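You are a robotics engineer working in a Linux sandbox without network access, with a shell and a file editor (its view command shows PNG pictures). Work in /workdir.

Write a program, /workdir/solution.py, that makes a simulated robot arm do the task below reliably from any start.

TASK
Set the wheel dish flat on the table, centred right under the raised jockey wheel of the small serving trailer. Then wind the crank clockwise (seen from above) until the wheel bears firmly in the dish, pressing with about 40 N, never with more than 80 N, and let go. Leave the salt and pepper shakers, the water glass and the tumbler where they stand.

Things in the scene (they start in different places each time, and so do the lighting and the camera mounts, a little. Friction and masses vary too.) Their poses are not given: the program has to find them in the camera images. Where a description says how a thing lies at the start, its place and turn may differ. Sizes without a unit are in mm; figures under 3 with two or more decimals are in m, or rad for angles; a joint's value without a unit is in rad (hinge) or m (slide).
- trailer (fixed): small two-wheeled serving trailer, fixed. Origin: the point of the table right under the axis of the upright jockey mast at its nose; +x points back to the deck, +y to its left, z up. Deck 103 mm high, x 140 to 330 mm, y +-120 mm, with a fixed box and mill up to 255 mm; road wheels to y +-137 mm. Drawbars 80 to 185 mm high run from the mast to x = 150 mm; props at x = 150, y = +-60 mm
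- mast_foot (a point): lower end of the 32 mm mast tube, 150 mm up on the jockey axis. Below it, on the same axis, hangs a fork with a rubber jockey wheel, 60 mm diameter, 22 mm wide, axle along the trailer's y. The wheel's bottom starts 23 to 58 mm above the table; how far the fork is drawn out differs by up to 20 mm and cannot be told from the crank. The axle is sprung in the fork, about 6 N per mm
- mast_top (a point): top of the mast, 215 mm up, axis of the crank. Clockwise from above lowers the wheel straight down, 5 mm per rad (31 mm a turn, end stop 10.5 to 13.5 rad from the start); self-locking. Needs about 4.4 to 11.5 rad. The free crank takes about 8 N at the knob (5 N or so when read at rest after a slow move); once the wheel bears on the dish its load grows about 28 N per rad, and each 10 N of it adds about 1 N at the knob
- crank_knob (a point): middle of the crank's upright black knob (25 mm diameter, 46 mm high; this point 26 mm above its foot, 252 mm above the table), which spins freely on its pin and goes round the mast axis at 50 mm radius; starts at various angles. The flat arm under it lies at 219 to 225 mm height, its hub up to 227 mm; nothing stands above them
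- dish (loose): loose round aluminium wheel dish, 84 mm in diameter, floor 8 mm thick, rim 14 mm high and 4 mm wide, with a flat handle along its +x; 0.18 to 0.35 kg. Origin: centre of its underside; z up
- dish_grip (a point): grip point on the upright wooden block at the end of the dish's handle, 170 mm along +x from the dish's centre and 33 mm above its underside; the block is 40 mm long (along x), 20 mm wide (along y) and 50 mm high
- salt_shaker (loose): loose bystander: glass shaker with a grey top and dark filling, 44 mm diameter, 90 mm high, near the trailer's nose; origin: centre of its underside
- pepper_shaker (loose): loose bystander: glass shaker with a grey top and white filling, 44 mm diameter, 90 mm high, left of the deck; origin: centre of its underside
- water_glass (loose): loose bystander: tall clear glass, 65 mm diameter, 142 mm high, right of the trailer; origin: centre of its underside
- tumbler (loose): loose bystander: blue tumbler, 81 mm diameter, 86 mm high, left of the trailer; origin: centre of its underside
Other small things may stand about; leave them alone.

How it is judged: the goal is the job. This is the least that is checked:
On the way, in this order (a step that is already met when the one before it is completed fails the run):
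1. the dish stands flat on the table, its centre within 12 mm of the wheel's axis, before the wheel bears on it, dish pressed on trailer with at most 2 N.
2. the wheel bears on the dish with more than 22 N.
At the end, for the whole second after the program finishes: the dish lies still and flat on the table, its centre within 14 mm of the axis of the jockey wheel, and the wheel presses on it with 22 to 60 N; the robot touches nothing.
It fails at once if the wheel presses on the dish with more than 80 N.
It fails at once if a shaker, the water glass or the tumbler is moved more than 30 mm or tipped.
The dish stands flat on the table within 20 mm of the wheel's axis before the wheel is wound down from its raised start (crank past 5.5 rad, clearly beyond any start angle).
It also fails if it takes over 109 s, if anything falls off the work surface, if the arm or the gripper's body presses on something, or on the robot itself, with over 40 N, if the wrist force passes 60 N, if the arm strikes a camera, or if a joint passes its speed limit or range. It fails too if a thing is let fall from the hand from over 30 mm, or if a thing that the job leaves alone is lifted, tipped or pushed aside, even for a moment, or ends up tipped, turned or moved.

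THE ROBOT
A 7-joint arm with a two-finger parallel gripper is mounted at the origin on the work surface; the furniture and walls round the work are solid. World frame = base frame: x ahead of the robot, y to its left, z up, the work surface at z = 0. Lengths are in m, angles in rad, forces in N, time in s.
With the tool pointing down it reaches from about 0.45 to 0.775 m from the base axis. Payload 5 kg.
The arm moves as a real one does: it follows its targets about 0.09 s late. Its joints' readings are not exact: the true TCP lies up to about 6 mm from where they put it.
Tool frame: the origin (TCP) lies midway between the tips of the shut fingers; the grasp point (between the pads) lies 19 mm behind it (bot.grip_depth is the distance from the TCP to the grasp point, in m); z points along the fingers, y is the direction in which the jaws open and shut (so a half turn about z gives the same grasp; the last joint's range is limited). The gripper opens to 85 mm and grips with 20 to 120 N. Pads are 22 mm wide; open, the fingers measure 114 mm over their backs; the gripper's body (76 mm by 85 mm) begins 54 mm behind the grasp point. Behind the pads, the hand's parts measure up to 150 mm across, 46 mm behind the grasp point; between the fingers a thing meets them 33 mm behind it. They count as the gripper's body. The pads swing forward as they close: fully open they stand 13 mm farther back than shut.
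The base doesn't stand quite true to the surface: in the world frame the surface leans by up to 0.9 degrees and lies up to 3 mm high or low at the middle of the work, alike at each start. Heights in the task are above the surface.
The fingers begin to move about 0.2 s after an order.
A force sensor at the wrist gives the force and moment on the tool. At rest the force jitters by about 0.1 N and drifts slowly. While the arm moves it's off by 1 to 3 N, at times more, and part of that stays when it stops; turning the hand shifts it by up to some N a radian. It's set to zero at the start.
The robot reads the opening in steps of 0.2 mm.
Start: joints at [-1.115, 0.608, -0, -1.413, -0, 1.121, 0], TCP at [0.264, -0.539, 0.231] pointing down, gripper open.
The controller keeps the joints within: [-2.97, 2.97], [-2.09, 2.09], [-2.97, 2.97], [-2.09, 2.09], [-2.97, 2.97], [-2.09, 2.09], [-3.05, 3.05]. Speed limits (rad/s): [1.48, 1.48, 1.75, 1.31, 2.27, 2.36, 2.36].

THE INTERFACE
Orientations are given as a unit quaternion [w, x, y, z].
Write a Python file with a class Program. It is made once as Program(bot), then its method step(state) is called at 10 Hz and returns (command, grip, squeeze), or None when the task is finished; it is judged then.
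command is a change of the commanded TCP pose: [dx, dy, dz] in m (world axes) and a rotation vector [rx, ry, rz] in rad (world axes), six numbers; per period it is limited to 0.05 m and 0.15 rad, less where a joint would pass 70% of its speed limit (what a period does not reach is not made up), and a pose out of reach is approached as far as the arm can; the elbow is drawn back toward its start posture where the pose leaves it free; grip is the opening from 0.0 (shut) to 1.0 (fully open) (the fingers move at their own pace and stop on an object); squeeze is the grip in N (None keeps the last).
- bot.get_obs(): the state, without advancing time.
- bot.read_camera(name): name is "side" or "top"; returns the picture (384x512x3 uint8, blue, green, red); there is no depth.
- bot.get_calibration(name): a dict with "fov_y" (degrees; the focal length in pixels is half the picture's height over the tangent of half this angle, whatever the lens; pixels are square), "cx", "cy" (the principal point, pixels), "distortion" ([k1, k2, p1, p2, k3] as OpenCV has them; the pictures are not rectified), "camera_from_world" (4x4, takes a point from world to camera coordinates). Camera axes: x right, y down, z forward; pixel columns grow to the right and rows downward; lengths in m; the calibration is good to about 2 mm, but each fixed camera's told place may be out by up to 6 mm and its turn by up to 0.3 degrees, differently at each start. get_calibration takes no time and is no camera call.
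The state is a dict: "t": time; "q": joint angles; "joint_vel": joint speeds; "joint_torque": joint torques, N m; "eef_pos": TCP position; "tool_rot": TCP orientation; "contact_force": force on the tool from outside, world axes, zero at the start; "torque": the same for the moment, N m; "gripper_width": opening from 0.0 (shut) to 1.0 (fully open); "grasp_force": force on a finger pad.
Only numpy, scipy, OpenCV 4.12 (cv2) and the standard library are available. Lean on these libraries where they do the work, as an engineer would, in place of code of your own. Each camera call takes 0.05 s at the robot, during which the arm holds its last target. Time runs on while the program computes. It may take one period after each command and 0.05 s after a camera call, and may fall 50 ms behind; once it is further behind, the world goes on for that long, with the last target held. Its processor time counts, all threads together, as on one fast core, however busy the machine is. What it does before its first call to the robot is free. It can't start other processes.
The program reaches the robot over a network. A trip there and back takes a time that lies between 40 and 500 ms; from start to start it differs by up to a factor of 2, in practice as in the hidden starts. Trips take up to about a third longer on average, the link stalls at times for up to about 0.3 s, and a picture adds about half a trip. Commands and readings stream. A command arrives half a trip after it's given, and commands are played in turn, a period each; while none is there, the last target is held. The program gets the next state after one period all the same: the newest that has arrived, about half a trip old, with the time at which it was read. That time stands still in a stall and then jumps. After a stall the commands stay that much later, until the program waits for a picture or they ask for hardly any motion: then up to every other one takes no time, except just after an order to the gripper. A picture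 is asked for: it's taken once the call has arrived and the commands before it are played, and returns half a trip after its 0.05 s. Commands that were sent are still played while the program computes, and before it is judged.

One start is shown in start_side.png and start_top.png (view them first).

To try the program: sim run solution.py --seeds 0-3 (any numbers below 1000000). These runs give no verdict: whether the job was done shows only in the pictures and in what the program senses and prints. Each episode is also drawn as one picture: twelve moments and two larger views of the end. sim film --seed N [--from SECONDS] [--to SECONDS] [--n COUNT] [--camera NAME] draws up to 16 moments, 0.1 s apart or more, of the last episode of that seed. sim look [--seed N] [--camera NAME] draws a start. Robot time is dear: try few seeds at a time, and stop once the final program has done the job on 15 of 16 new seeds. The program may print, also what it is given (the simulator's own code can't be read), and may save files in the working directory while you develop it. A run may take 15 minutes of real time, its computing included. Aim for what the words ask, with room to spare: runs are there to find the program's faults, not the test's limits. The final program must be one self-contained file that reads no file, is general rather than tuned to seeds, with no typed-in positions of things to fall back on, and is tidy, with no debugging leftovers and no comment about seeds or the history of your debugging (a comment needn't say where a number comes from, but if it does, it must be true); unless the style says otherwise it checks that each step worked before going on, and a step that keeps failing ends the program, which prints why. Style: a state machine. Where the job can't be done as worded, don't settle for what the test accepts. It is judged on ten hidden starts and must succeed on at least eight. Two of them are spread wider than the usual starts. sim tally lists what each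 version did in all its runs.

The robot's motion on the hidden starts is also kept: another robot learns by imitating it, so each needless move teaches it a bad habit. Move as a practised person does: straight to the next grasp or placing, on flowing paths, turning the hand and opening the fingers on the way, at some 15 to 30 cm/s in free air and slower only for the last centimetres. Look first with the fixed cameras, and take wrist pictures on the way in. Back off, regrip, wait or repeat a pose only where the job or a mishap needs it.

View /workdir/start_side.png

View /workdir/start_top.png

```bash
cd /workdir; ls -la; sim --help; sim run --help; sim look --help; sim film --help; nproc; python3 -c "import matplotlib; print(1)"
```

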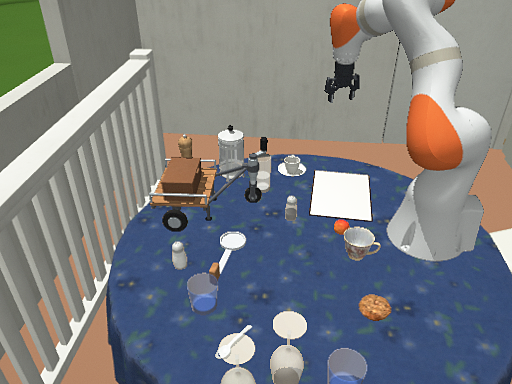

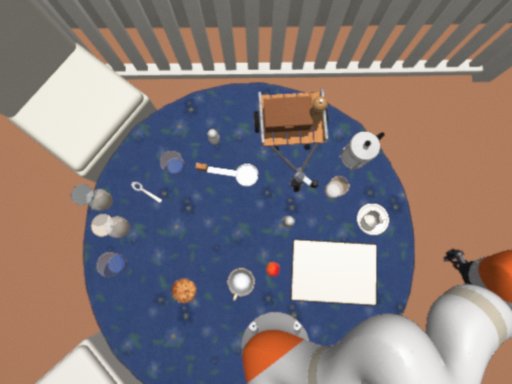

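```text
total 568
drwxr-xr-x  3 agent agent   4096 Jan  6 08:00 .
drwxr-xr-x 23 root  root    4096 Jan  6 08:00 ..
drwxr-xr-x  2 agent agent   4096 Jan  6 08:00 pics
-rw-r--r--  1 agent agent 301819 Jan  1  1970 start_side.png
-rw-r--r--  1 agent agent 262681 Jan  1  1970 start_top.png
usage: sim [-h] {run,look,film,tally} ...

positional arguments:
  {run,look,film,tally}

options:
  -h, --help            show this help message and exit
usage: sim run [-h] [--seeds SEEDS] [--film] program

positional arguments:
  program

options:
  -h, --help     show this help message and exit
  --seeds SEEDS
  --film
usage: sim look [-h] [--seed SEED] [--camera CAMERA]

options:
  -h, --help       show this help message and exit
  --seed SEED
  --camera CAMERA
usage: sim film [-h] [--seed SEED] [--from START] [--to STOP] [--n N]
                [--camera CAMERA]

options:
  -h, --help       show this help message and exit
  --seed SEED
  --from START
  --to STOP
  --n N
  --camera CAMERA
4
Traceback (most recent call last):
  File "<string>", line 1, in <module>
    import matplotlib; print(1)
    ^^^^^^^^^^^^^^^^^
ModuleNotFoundError: No module named 'matplotlib'
```

```bash
cd /workdir; mkdir -p data; cat > cap.py <<'E'
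import numpy as np, cv2, pickle, os, glob
class Program:
    def __init__(s, bot): s.bot=bot
    def step(s, st):
        n=len(glob.glob('/workdir/data/c*.pkl'))
        d={'st':st,'gd':s.bot.grip_depth}
        for c in ('side','top'):
            d[c]=s.bot.read_camera(c); d[c+'_cal']=s.bot.get_calibration(c)
        pickle.dump(d,open('/workdir/data/c%03d.pkl'%n,'wb'))
        if n==0: print(st, d['side_cal'], d['top_cal'], d['gd'], dir(s.bot))
        return None
E
time sim run cap.py --seeds 0-3; ls -la data pics; sim tally
```

```text
seed 0: ran (2.05 s, 0.06 s of it while the program computed)
  peaks (forces smoothed over 0.04 s; joint_speed as a share of its limit): {'wrist_N': 0.02, 'joint_speed': 0.0}
  printed:
    {'t': 0.0, 'q': array([-1.11500152e+00,  6.07799356e-01,  2.61759628e-06, -1.41319903e+00,
           -1.26263177e-08,  1.12059620e+00,  2.69274093e-06]), 'joint_vel': array([-0.00335898, -0.00119951, -0.00242782, -0.00019111,  0.00157716,
            0.0051698 ,  0.00073545]), 'joint_torque': array([-5.63281141e-01, -5.86764333e+01, -7.71909422e-01,  2.37763834e+01,
           -6.65501903e-01,  1.70780901e-02,  6.29310370e-03]), 'eef_pos': array([ 0.26410228, -0.53873659,  0.23132183]), 'tool_rot': array([-1.13971902e-06,  8.48579883e-01, -5.29067275e-01, -4.26078204e-07]), 'contact_force': array([0., 0., 0.]), 'torque': array([-0.00446669, -0.00288922, -0.00671861]), 'grasp_force': 0.0, 'gripper_width': 1.0009953161592504} {'fov_y': 47.77530626365989, 'cx': 252.62364871114733, 'cy': 191.2895220287307, 'distortion': array([-0.03183793,  0.        ,  0.        ,  0.        ,  0.        ]), 'camera_from_world': array([[-0.99470754, -0.10042676, -0.02171104,  0.556587  ],
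           [-0.03806136,  0.55643092, -0.83002166,  0.1281076 ],
           [ 0.09543709, -0.82480246, -0.55730842,  1.41098761],
           [ 0.        ,  0.        ,  0.        ,  1.        ]])} {'fov_y': 51.67294522371138, 'cx': 257.96861324022393, 'cy': 184.69534744164912, 'distortion': array([0.02110876, 0.        , 0.        , 0.        , 0.        ]), 'camera_from_world': array([[ 0.00258709, -0.9999941 ,  0.00225933,  0.07791435],
           [-0.98478243, -0.00294034, -0.17376684,  0.59046504],
           [ 0.17377246, -0.0017754 , -0.98478423,  1.377255  ],
           [ 0.        ,  0.        ,  0.        ,  1.        ]])} 0.0187 ['PlanningError', '__class__', '__delattr__', '__dict__', '__dir__', '__doc__', '__eq__', '__format__', '__ge__', '__getattribute__', '__getstate__', '__gt__', '__hash__', '__init__', '__init_subclass__', '__le__', '__lt__', '__module__', '__ne__', '__new__', '__reduce__', '__reduce_ex__', '__repr__', '__setattr__', '__sizeof__', '__str__', '__subclasshook__', '__weakref__', 'get_calibration', 'get_obs', 'grip_depth', 'read_camera']
seed 1: ran (1.93 s, 0.21 s of it while the program computed)
  peaks (forces smoothed over 0.04 s; joint_speed as a share of its limit): {'wrist_N': 0.02, 'joint_speed': 0.0}
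  printed:
    {'t': 0.0, 'q': array([-1.11499974e+00,  6.07800990e-01,  1.31676415e-07, -1.41320080e+00,
            4.90921239e-07,  1.12060091e+00, -8.30592947e-07]), 'joint_vel': array([-2.87784868e-03,  2.23836071e-05,  3.84945615e-03,  2.65523148e-03,
            1.99016964e-03,  2.67235592e-03,  1.67807058e-03]), 'joint_torque': array([-5.62364881e-01, -5.86696155e+01, -7.68631836e-01,  2.37844993e+01,
           -6.59428654e-01,  1.96966198e-02,  6.18635460e-03]), 'eef_pos': array([ 0.26410101, -0.53873447,  0.23132021]), 'tool_rot': array([-2.87852706e-06,  8.48580689e-01, -5.29065983e-01, -4.12813940e-06]), 'contact_force': array([0., 0., 0.]), 'torque': array([ 0.00662999, -0.01516911,  0.00448793]), 'grasp_force': 0.0, 'gripper_width': 1.0009953161592504} {'fov_y': 47.77530626365989, 'cx': 252.62364871114733, 'cy': 191.2895220287307, 'distortion': array([-0.03183793,  0.        ,  0.        ,  0.        ,  0.        ]), 'camera_from_world': array([[-0.99633238, -0.08382704, -0.0171702 ,  0.5521952 ],
           [-0.03379571,  0.56985595, -0.82104936,  0.11970812],
           [ 0.07861068, -0.81745778, -0.57059893,  1.43777339],
           [ 0.        ,  0.        ,  0.        ,  1.        ]])} {'fov_y': 51.67294522371138, 'cx': 257.96861324022393, 'cy': 184.69534744164912, 'distortion': array([0.02110876, 0.        , 0.        , 0.        , 0.        ]), 'camera_from_world': array([[-0.01917844, -0.99980877,  0.00382239,  0.07238684],
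           [-0.98857269,  0.0183909 , -0.14961888,  0.55413609],
           [ 0.14951997, -0.00664817, -0.98873636,  1.38723343],
           [ 0.        ,  0.        ,  0.        ,  1.        ]])} 0.0187 ['PlanningError', '__class__', '__delattr__', '__dict__', '__dir__', '__doc__', '__eq__', '__format__', '__ge__', '__getattribute__', '__getstate__', '__gt__', '__hash__', '__init__', '__init_subclass__', '__le__', '__lt__', '__module__', '__ne__', '__new__', '__reduce__', '__reduce_ex__', '__repr__', '__setattr__', '__sizeof__', '__str__', '__subclasshook__', '__weakref__', 'get_calibration', 'get_obs', 'grip_depth', 'read_camera']
seed 2: ran (2.29 s, 0.33 s of it while the program computed)
  peaks (forces smoothed over 0.04 s; joint_speed as a share of its limit): {'wrist_N': 0.02, 'joint_speed': 0.0}
  printed:
    {'t': 0.0, 'q': array([-1.11499734e+00,  6.07801051e-01,  1.27813837e-06, -1.41319920e+00,
           -1.44844688e-06,  1.12060234e+00,  3.57367806e-07]), 'joint_vel': array([ 0.00198222,  0.00133513,  0.00226881, -0.00258976,  0.00158401,
            0.00099355,  0.00066102]), 'joint_torque': array([-5.63404137e-01, -5.86758735e+01, -7.78821643e-01,  2.37763090e+01,
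           -6.63634082e-01,  1.75408075e-02, -1.08147238e-03]), 'eef_pos': array([ 0.26410256, -0.53873407,  0.23132075]), 'tool_rot': array([-2.38448218e-06,  8.48581482e-01, -5.29064712e-01, -4.36721741e-06]), 'contact_force': array([0., 0., 0.]), 'torque': array([ 0.00166974,  0.00871114, -0.00474441]), 'grasp_force': 0.0, 'gripper_width': 1.0009953161592504} {'fov_y': 47.77530626365989, 'cx': 252.62364871114733, 'cy': 191.2895220287307, 'distortion': array([-0.03183793,  0.        ,  0.        ,  0.        ,  0.        ]), 'camera_from_world': array([[-0.99470147, -0.09778234, -0.03174261,  0.58555265],
           [-0.03010072,  0.57224327, -0.81953132,  0.11297964],
           [ 0.09830019, -0.81423354, -0.57215454,  1.41941325],
           [ 0.        ,  0.        ,  0.        ,  1.        ]])} {'fov_y': 51.67294522371138, 'cx': 257.96861324022393, 'cy': 184.69534744164912, 'distortion': array([0.02110876, 0.        , 0.        , 0.        , 0.        ]), 'camera_from_world': array([[-0.02902743, -0.99954846, -0.00776395,  0.08487901],
           [-0.9850992 ,  0.02992334, -0.16936399,  0.57210394],
           [ 0.16951984,  0.00273206, -0.98552299,  1.40576062],
           [ 0.        ,  0.        ,  0.        ,  1.        ]])} 0.0187 ['PlanningError', '__class__', '__delattr__', '__dict__', '__dir__', '__doc__', '__eq__', '__format__', '__ge__', '__getattribute__', '__getstate__', '__gt__', '__hash__', '__init__', '__init_subclass__', '__le__', '__lt__', '__module__', '__ne__', '__new__', '__reduce__', '__reduce_ex__', '__repr__', '__setattr__', '__sizeof__', '__str__', '__subclasshook__', '__weakref__', 'get_calibration', 'get_obs', 'grip_depth', 'read_camera']
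seed 3: ran (1.82 s, 0.1 s of it while the program computed)
  peaks (forces smoothed over 0.04 s; joint_speed as a share of its limit): {'wrist_N': 0.02, 'joint_speed': 0.0}
  printed:
    {'t': 0.0, 'q': array([-1.11499907e+00,  6.07800730e-01, -5.02258728e-07, -1.41319940e+00,
            2.89004007e-06,  1.12059997e+00,  9.19455520e-07]), 'joint_vel': array([ 2.64789803e-04,  1.98448862e-03, -3.52240362e-04, -1.82370385e-03,
           -1.00266048e-05, -1.82701551e-03,  2.31954212e-04]), 'joint_torque': array([-5.56482248e-01, -5.86729620e+01, -7.75262122e-01,  2.37700826e+01,
           -6.63811333e-01,  2.14980552e-02,  7.60926777e-03]), 'eef_pos': array([ 0.26410206, -0.53873505,  0.23132087]), 'tool_rot': array([-2.95244508e-06,  8.48579989e-01, -5.29067105e-01, -2.54743501e-06]), 'contact_force': array([0., 0., 0.]), 'torque': array([-0.00441255, -0.00613423, -0.00938031]), 'grasp_force': 0.0, 'gripper_width': 1.0009953161592504} {'fov_y': 47.77530626365989, 'cx': 252.62364871114733, 'cy': 191.2895220287307, 'distortion': array([-0.03183793,  0.        ,  0.        ,  0.        ,  0.        ]), 'camera_from_world': array([[-0.9904796 , -0.13715974,  0.01172024,  0.56567036],
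           [-0.0884289 ,  0.56869791, -0.81777932,  0.13792705],
           [ 0.10550112, -0.81103015, -0.57541256,  1.41392222],
           [ 0.        ,  0.        ,  0.        ,  1.        ]])} {'fov_y': 51.67294522371138, 'cx': 257.96861324022393, 'cy': 184.69534744164912, 'distortion': array([0.02110876, 0.        , 0.        , 0.        , 0.        ]), 'camera_from_world': array([[-0.0123343 , -0.9999131 , -0.00465269,  0.07455707],
           [-0.98756859,  0.01291097, -0.15665753,  0.56950474],
           [ 0.15670399,  0.00266259, -0.98764203,  1.40585098],
           [ 0.        ,  0.        ,  0.        ,  1.        ]])} 0.0187 ['PlanningError', '__class__', '__delattr__', '__dict__', '__dir__', '__doc__', '__eq__', '__format__', '__ge__', '__getattribute__', '__getstate__', '__gt__', '__hash__', '__init__', '__init_subclass__', '__le__', '__lt__', '__module__', '__ne__', '__new__', '__reduce__', '__reduce_ex__', '__repr__', '__setattr__', '__sizeof__', '__str__', '__subclasshook__', '__weakref__', 'get_calibration', 'get_obs', 'grip_depth', 'read_camera']
4 run
data:
total 1164
drwxr-xr-x 2 agent agent    4096 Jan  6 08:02 .
drwxr-xr-x 4 agent agent    4096 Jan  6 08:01 ..
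-rw-r--r-- 1 agent agent 1181162 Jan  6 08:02 c000.pkl

pics:
total 8
drwxr-xr-x 2 agent agent 4096 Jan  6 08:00 .
drwxr-xr-x 4 agent agent 4096 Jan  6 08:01 ..
version 1, cap.py: 4 runs, on seeds 0-3; peak wrist force 0 N, highest fall 0 mm, largest shift of a thing to be left alone 0 mm
The program as it stands hasn't run.

real	1m8.030s
user	0m0.029s
sys	0m0.024s
```

```bash
cd /workdir; rm data/*; cat > cap.py <<'E'
import numpy as np, cv2, pickle, os, glob
class Program:
    def __init__(s, bot): s.bot=bot
    def step(s, st):
        d={}
        for c in ('side','top'):
            d[c]=s.bot.read_camera(c); d[c+'_cal']=s.bot.get_calibration(c)
        n='%06d'%(int(abs(d['side_cal']['camera_from_world'][0,3])*1e7)%1000000)
        pickle.dump(d,open('data/c%s.pkl'%n,'wb'))
        print('id',n)
        return None
E
time sim run cap.py --seeds 0-15 | tee cap.log | grep -E "seed|id"; ls -la data pics
```

```text
seed 0: ran (2.11 s, 0.12 s of it while the program computed)
    id 565869
seed 1: ran (1.74 s)
    id 521952
seed 2: ran (2.01 s, 0.07 s of it while the program computed)
    id 855526
seed 3: ran (1.83 s, 0.1 s of it while the program computed)
    id 656703
seed 4: ran (1.96 s, 0.1 s of it while the program computed)
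    id 696532
seed 5: ran (2.46 s, 0.23 s of it while the program computed)
    id 626095
seed 6: ran (1.92 s, 0.17 s of it while the program computed)
    id 624064
seed 7: ran (1.95 s)
    id 582242
seed 8: ran (2.18 s, 0.11 s of it while the program computed)
    id 810156
seed 9: ran (2.04 s, 0.2 s of it while the program computed)
    id 790090
seed 10: ran (2.07 s, 0.08 s of it while the program computed)
    id 530219
seed 11: ran (1.77 s)
    id 696651
seed 12: ran (2.07 s, 0.11 s of it while the program computed)
    id 794655
seed 13: ran (1.74 s)
    id 797153
seed 14: ran (1.82 s)
    id 734554
seed 15: ran (1.92 s)
    id 749886
data:
total 18504
drwxr-xr-x 2 agent agent    4096 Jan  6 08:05 .
drwxr-xr-x 4 agent agent    4096 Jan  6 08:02 ..
-rw-r--r-- 1 agent agent 1180519 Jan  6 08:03 c521952.pkl
-rw-r--r-- 1 agent agent 1180519 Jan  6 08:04 c530219.pkl
-rw-r--r-- 1 agent agent 1180519 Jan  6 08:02 c565869.pkl
-rw-r--r-- 1 agent agent 1180519 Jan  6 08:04 c582242.pkl
-rw-r--r-- 1 agent agent 1180519 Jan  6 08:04 c624064.pkl
-rw-r--r-- 1 agent agent 1180519 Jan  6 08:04 c626095.pkl
-rw-r--r-- 1 agent agent 1180519 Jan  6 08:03 c656703.pkl
-rw-r--r-- 1 agent agent 1180519 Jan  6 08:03 c696532.pkl
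-rw-r--r-- 1 agent agent 1180519 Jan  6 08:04 c696651.pkl
-rw-r--r-- 1 agent agent 1180519 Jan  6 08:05 c734554.pkl
-rw-r--r-- 1 agent agent 1180519 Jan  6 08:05 c749886.pkl
-rw-r--r-- 1 agent agent 1180519 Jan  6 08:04 c790090.pkl
-rw-r--r-- 1 agent agent 1180519 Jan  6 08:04 c794655.pkl
-rw-r--r-- 1 agent agent 1180519 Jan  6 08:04 c797153.pkl
-rw-r--r-- 1 agent agent 1180519 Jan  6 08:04 c810156.pkl
-rw-r--r-- 1 agent agent 1180519 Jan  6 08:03 c855526.pkl

pics:
total 8
drwxr-xr-x 2 agent agent 4096 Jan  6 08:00 .
drwxr-xr-x 4 agent agent 4096 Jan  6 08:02 ..

real	2m35.908s
user	0m0.047s
sys	0m0.091s
```

```bash
cd /workdir; i=0; for n in $(grep " id " cap.log | awk '{print $2}'); do mv data/c$n.pkl data/s$i.pkl; i=$((i+1)); done
cat > mont.py <<'E'
import pickle,cv2,numpy as np
D=[pickle.load(open(f'data/s{i}.pkl','rb')) for i in range(16)]
for c,(x0,x1,y0,y1) in (('side',(130,340,110,320)),('top',(160,370,60,270))):
    T=[cv2.resize(d[c][y0:y1,x0:x1],None,fx=2.2,fy=2.2,interpolation=cv2.INTER_CUBIC) for d in D]
    cv2.imwrite(f'm_{c}.png',np.vstack([np.hstack(T[i*4:i*4+4]) for i in range(4)]))
d=D[0]
cv2.imwrite('z.png',np.hstack([cv2.resize(d['side'][120:290,140:310],None,fx=6,fy=6,interpolation=cv2.INTER_CUBIC),cv2.resize(d['top'][70:240,185:355],None,fx=6,fy=6,interpolation=cv2.INTER_CUBIC)]))
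E
python3 mont.py
```

View /workdir/m_side.png

View /workdir/m_top.png

View /workdir/z.png

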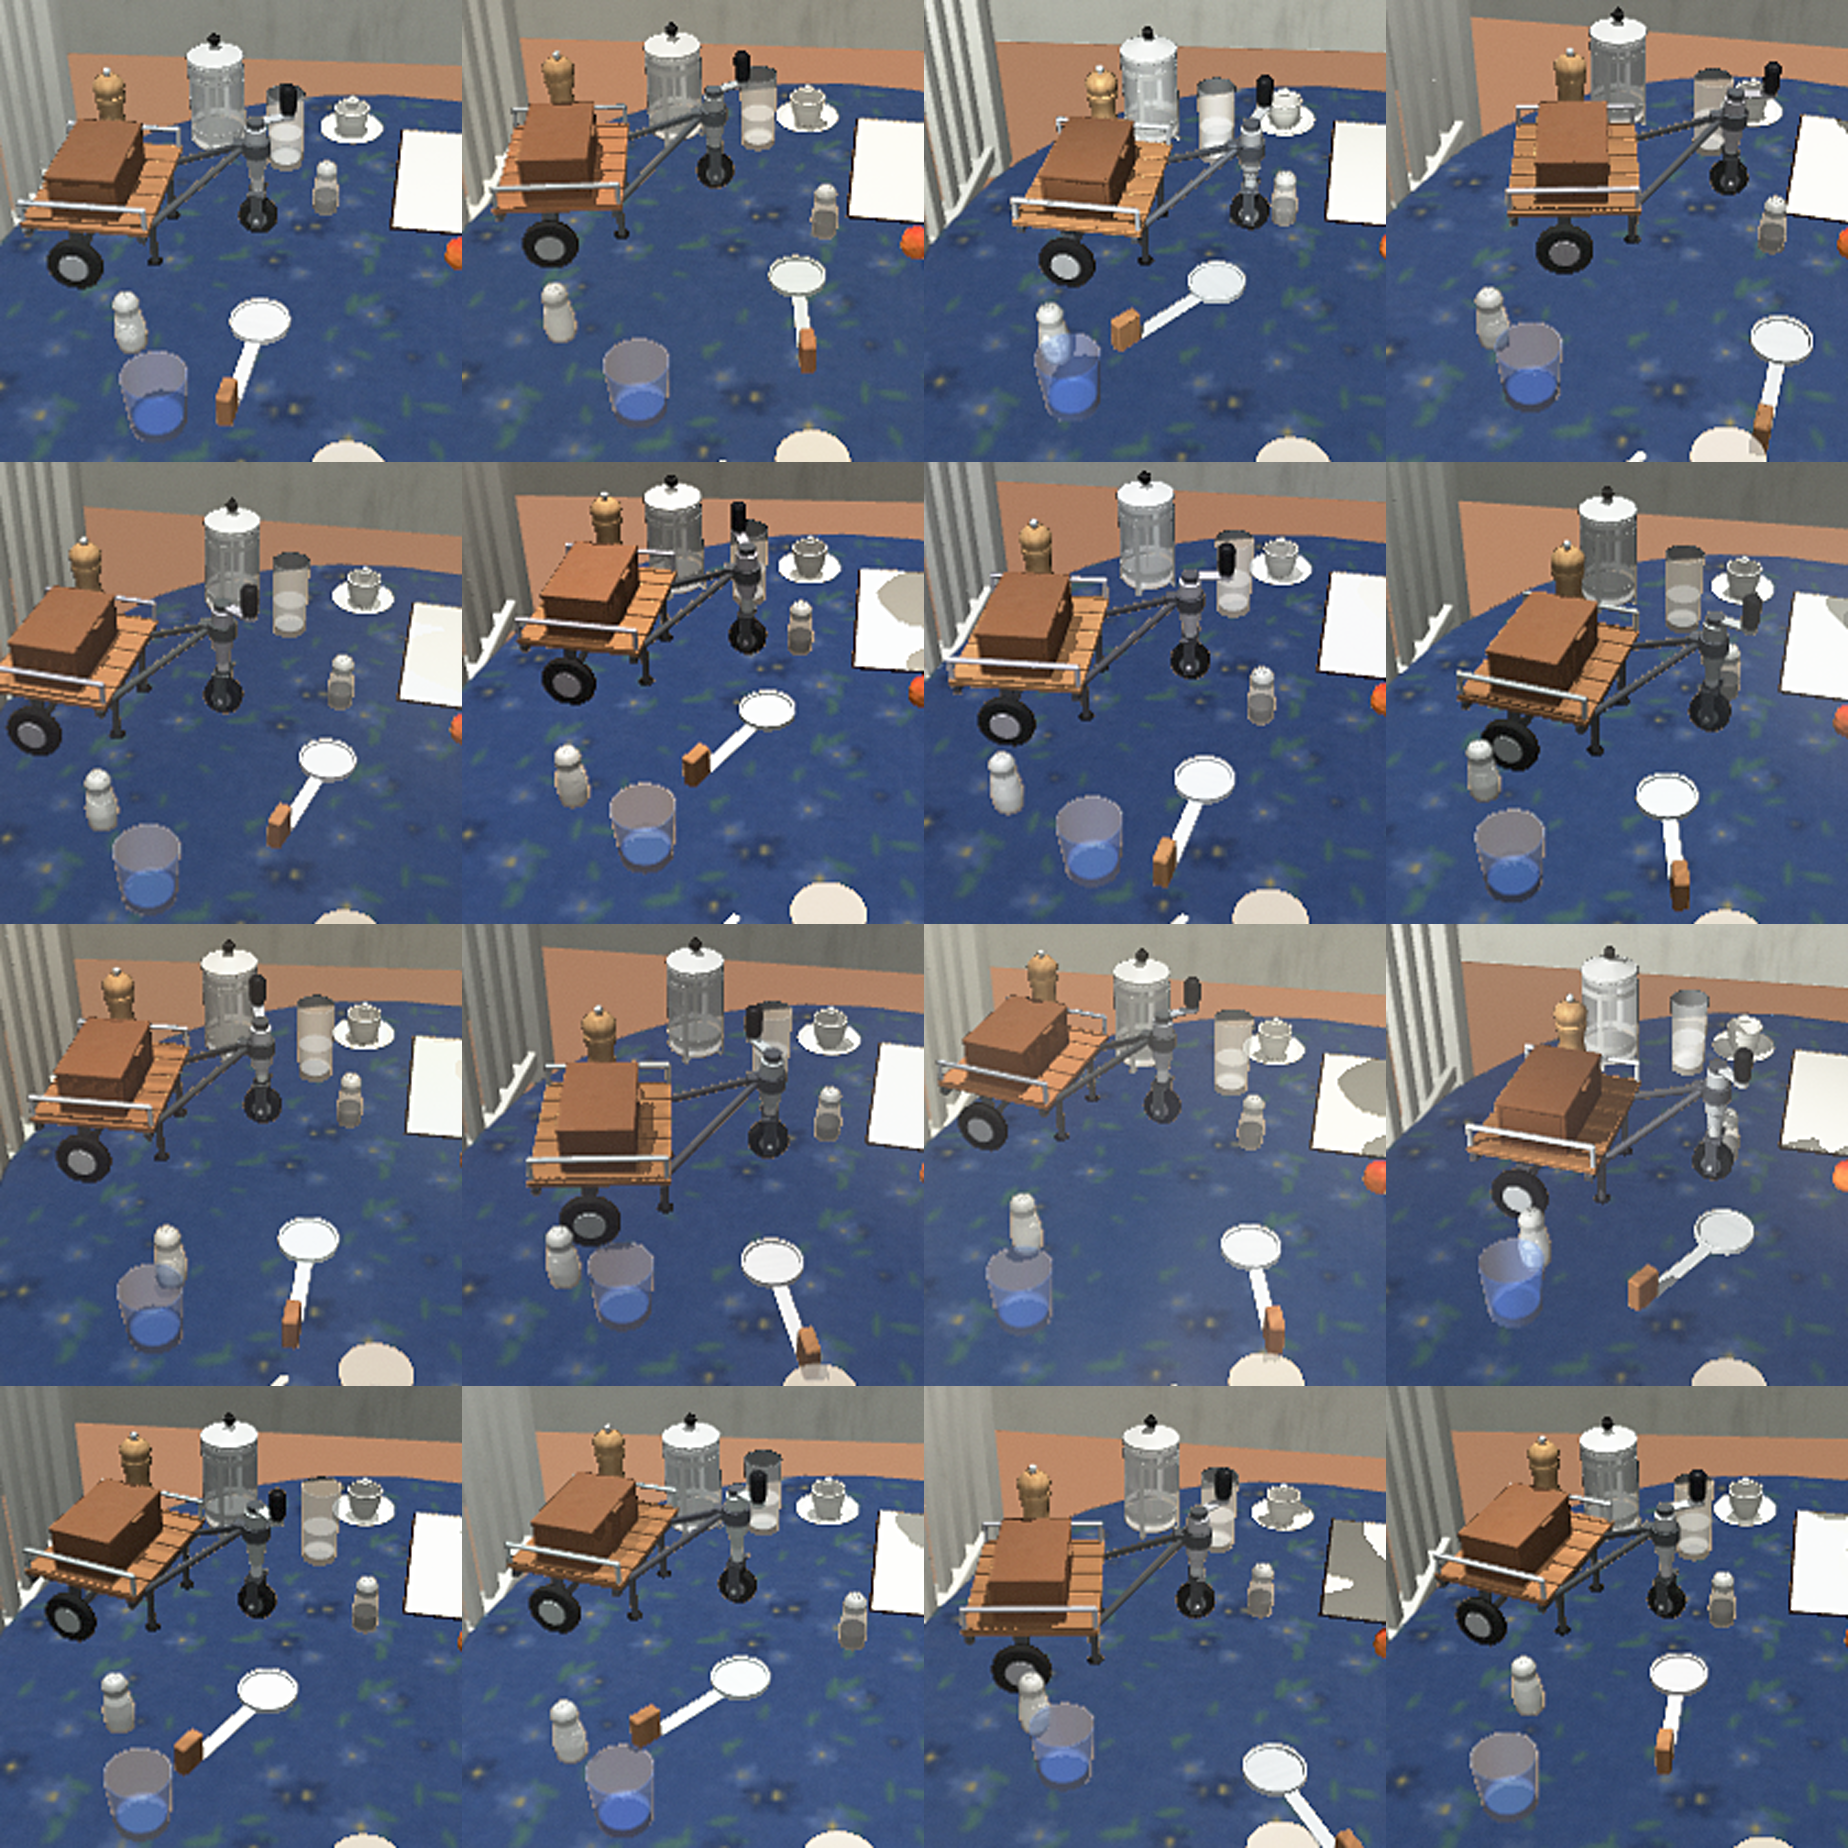

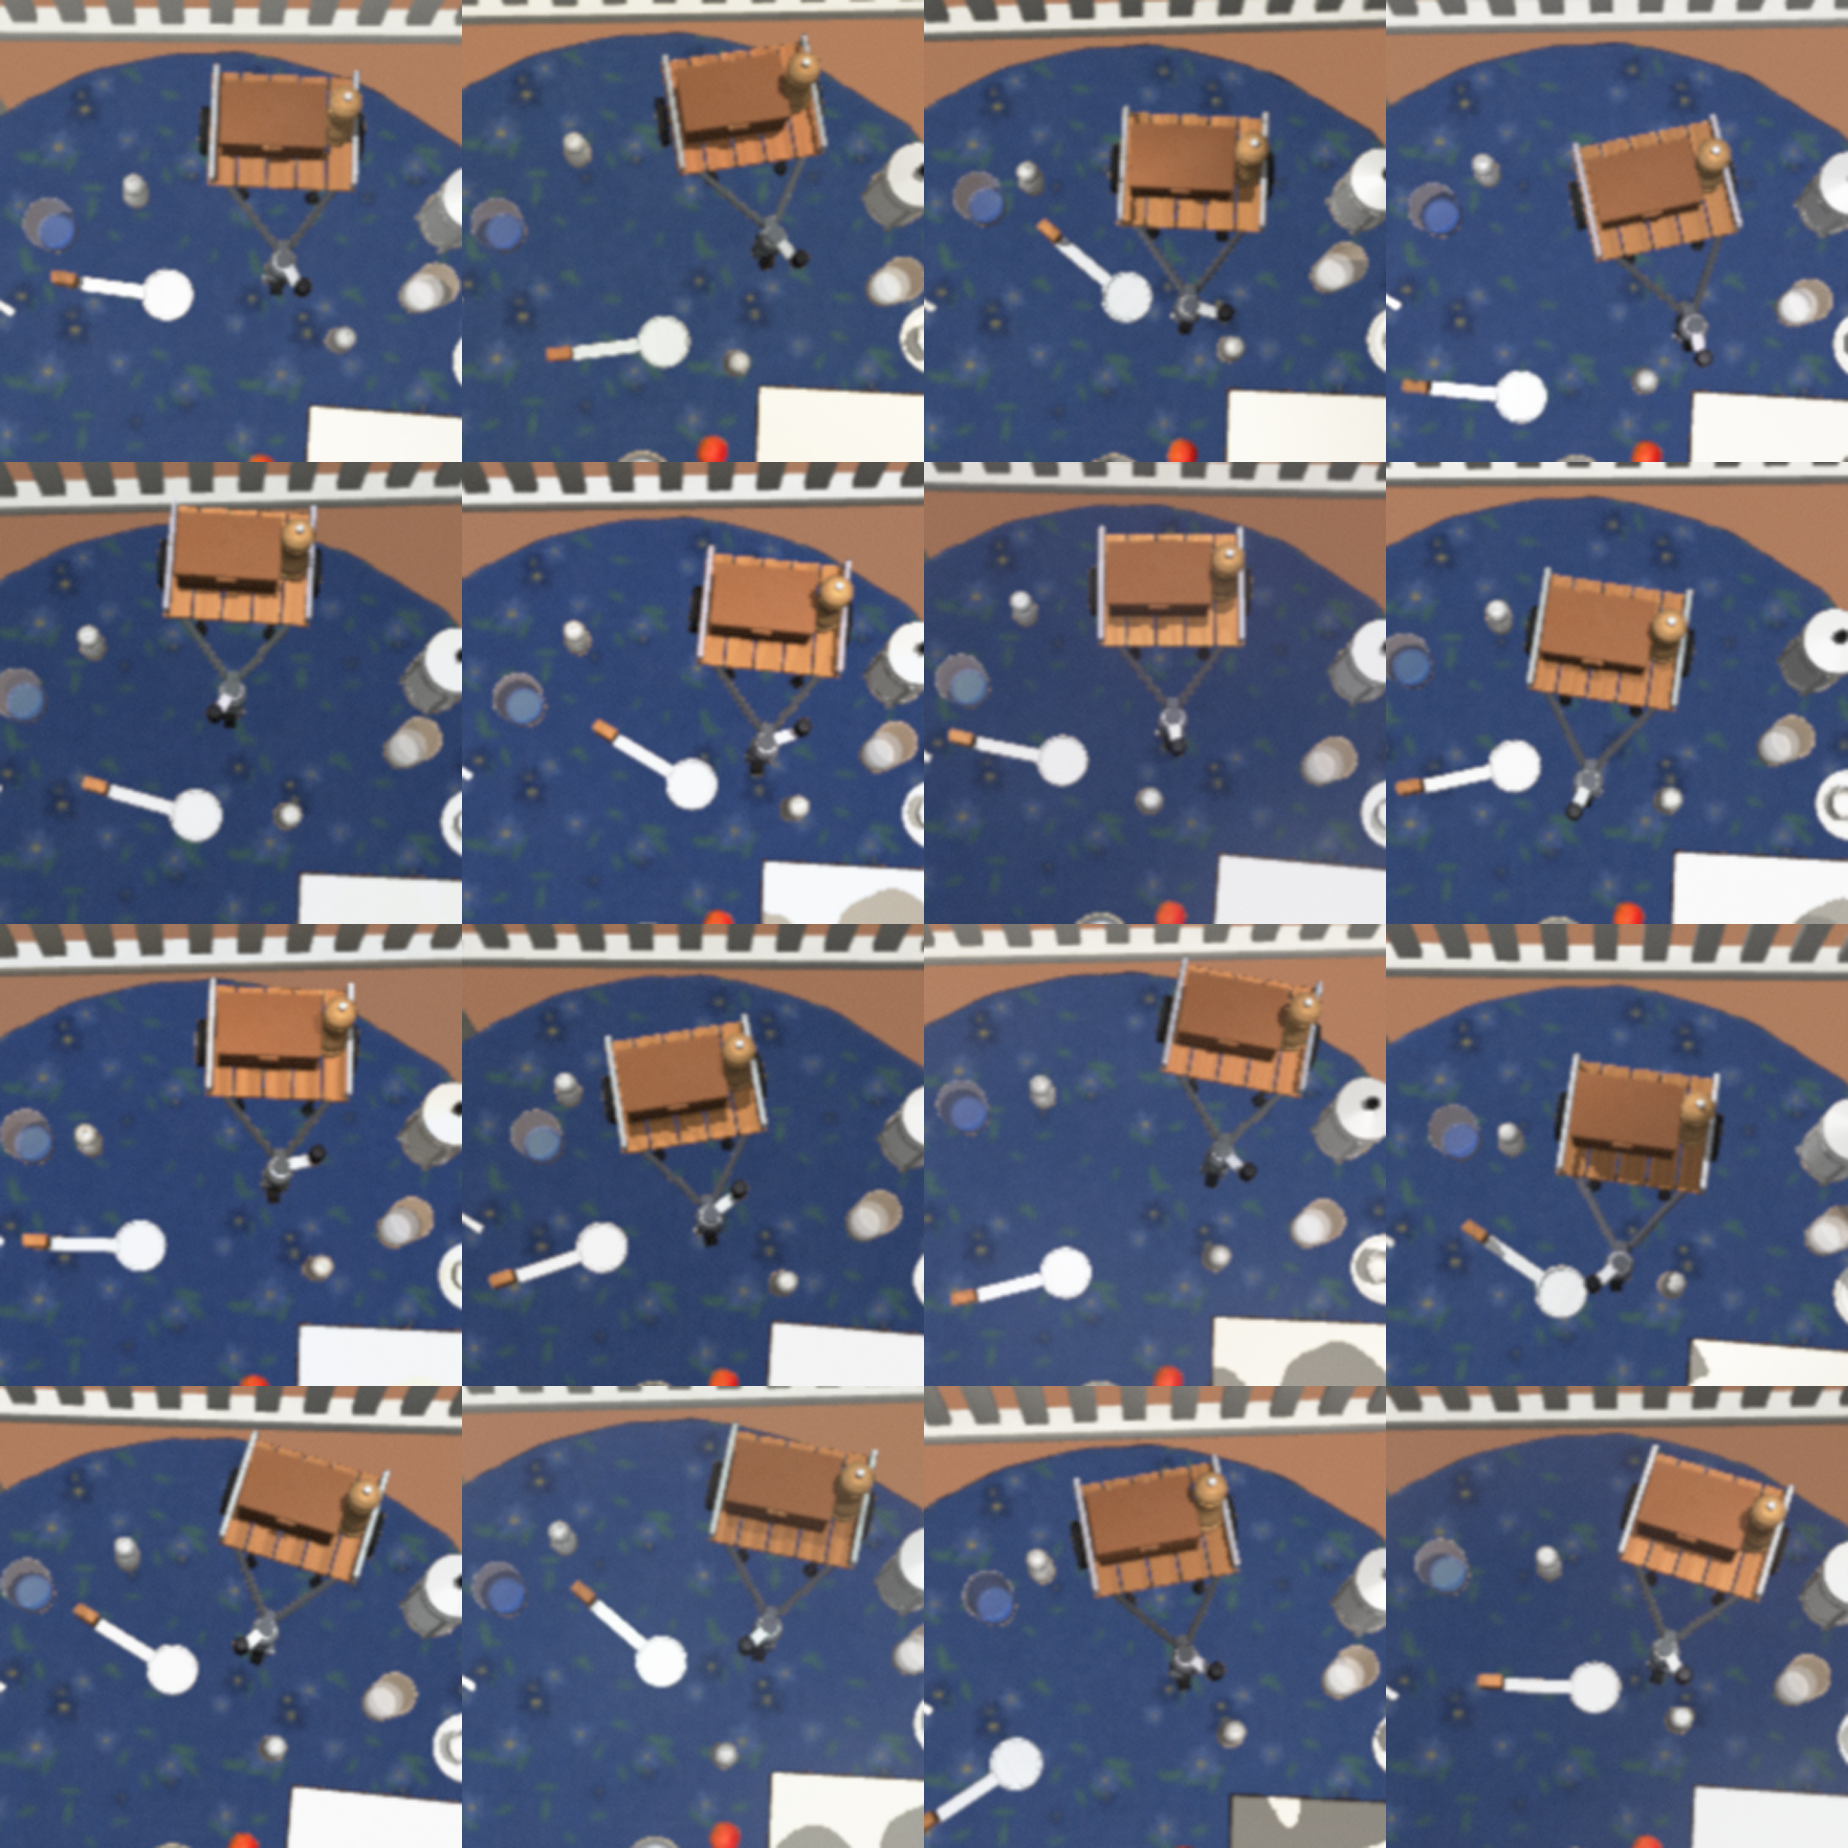

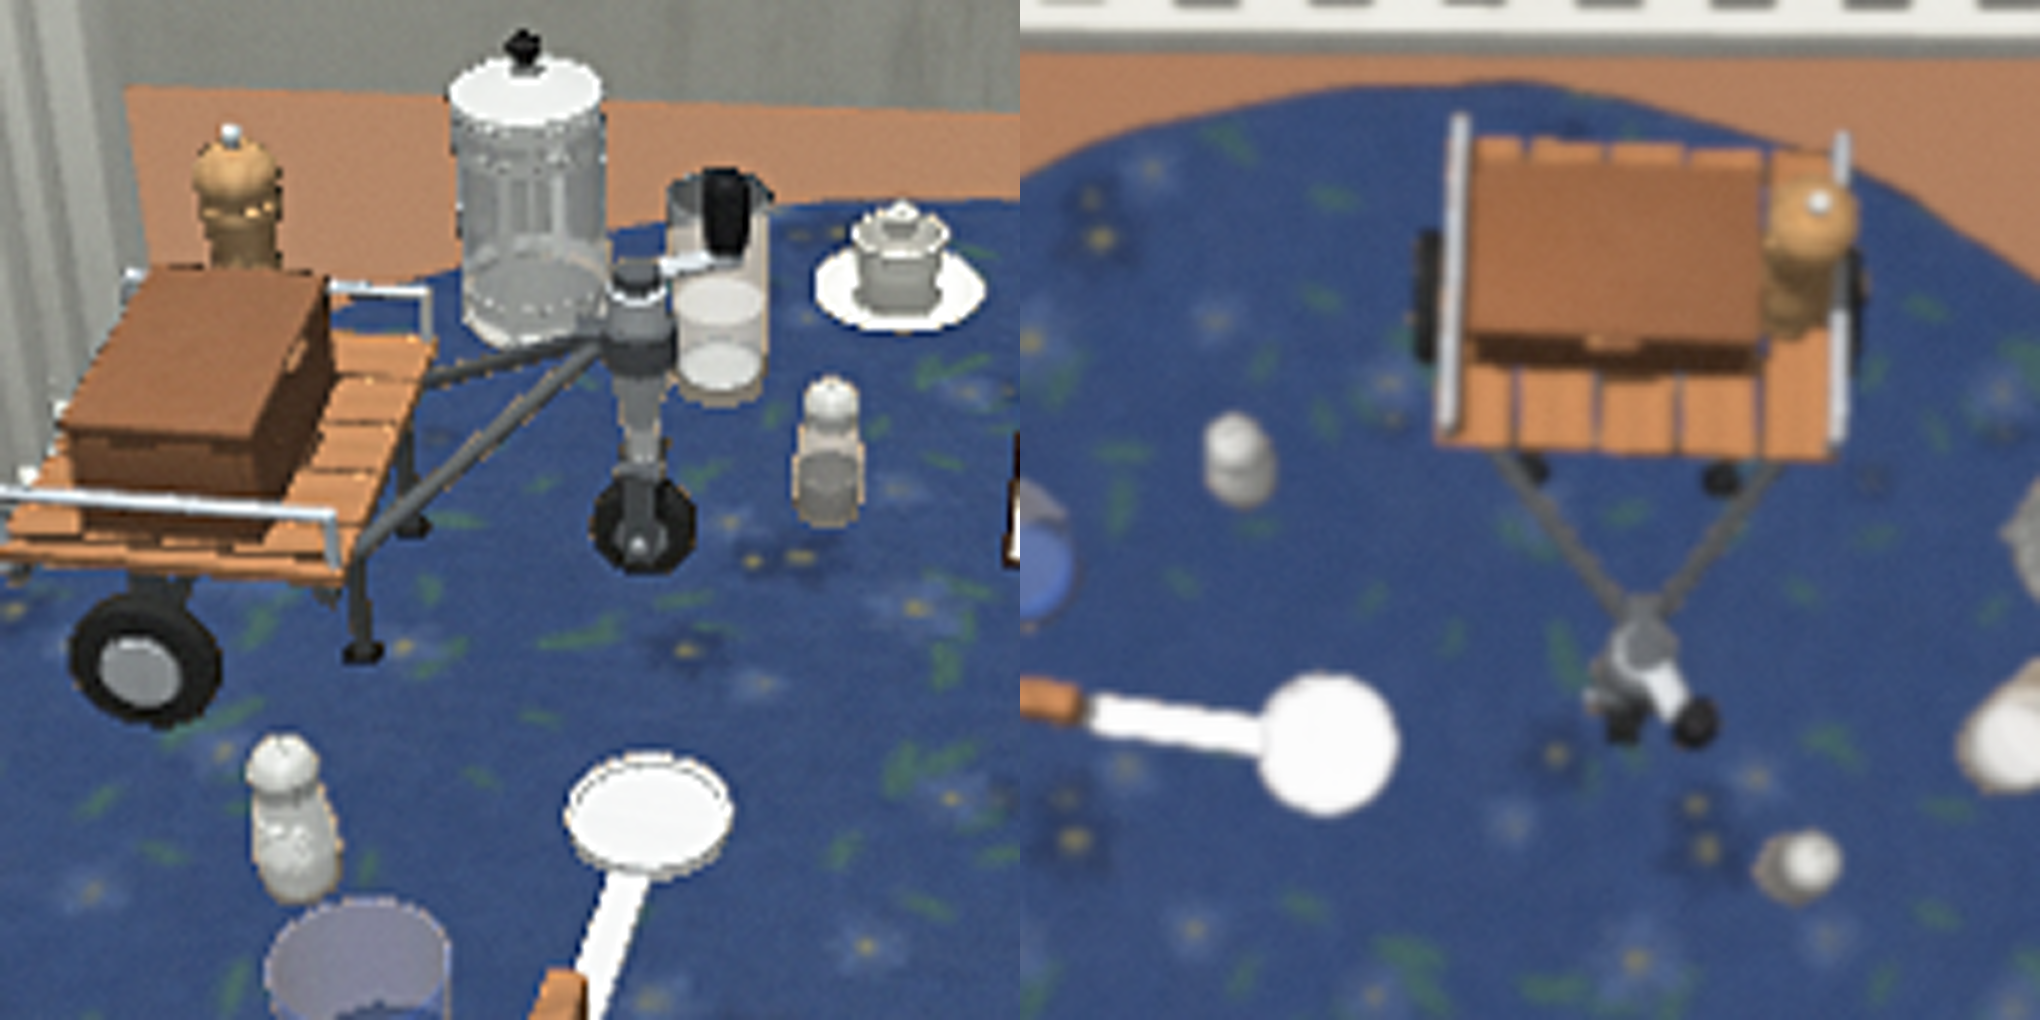

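```bash
cd /workdir; sim look --seed 1; ls pics; python3 - <<'E'
import pickle,cv2,numpy as np
D=[pickle.load(open(f'data/s{i}.pkl','rb')) for i in range(16)]
c=[(0,246,185),(1,244,165),(4,231,190),(8,249,170),(9,270,183),(11,281,191)]
T=[cv2.resize(D[i]['side'][y-45:y+35,x-18:x+18],None,fx=9,fy=9,interpolation=cv2.INTER_NEAREST) for i,x,y in c]
cv2.imwrite('z.png',np.hstack(T))
for d in D:
    for c in('side','top'):
        print(np.linalg.inv(d[c+'_cal']['camera_from_world'])[:3,3].round(3),d[c+'_cal']['fov_y'],end=' ')
    print()
E
```

View /workdir/z.png

```text
picture: /workdir/pics/look_1.png
look_1.png
[0.424 1.148 0.905] 47.77530626365989 [0.342 0.082 1.459] 51.67294522371138 
[0.441 1.153 0.928] 47.77530626365989 [0.342 0.071 1.454] 51.67294522371138 
[0.446 1.148 0.923] 47.77530626365989 [0.328 0.064 1.483] 51.67294522371138 
[0.423 1.146 0.92 ] 47.77530626365989 [0.343 0.063 1.478] 51.67294522371138 
[0.43  1.155 0.929] 47.77530626365989 [0.344 0.07  1.451] 51.67294522371138 
[0.452 1.143 0.914] 47.77530626365989 [0.318 0.07  1.481] 51.67294522371138 
[0.426 1.143 0.929] 47.77530626365989 [0.326 0.051 1.482] 51.67294522371138 
[0.426 1.129 0.899] 47.77530626365989 [0.343 0.08  1.451] 51.67294522371138 
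[0.452 1.157 0.922] 47.77530626365989 [0.317 0.076 1.472] 51.67294522371138 
[0.443 1.129 0.912] 47.77530626365989 [0.316 0.065 1.478] 51.67294522371138 
[0.438 1.169 0.905] 47.77530626365989 [0.331 0.066 1.484] 51.67294522371138 
[0.429 1.146 0.91 ] 47.77530626365989 [0.319 0.068 1.452] 51.67294522371138 
[0.447 1.137 0.925] 47.77530626365989 [0.323 0.062 1.484] 51.67294522371138 
[0.451 1.131 0.909] 47.77530626365989 [0.342 0.056 1.461] 51.67294522371138 
[0.457 1.163 0.909] 47.77530626365989 [0.318 0.066 1.452] 51.67294522371138 
[0.456 1.132 0.923] 47.77530626365989 [0.322 0.054 1.451] 51.67294522371138
```

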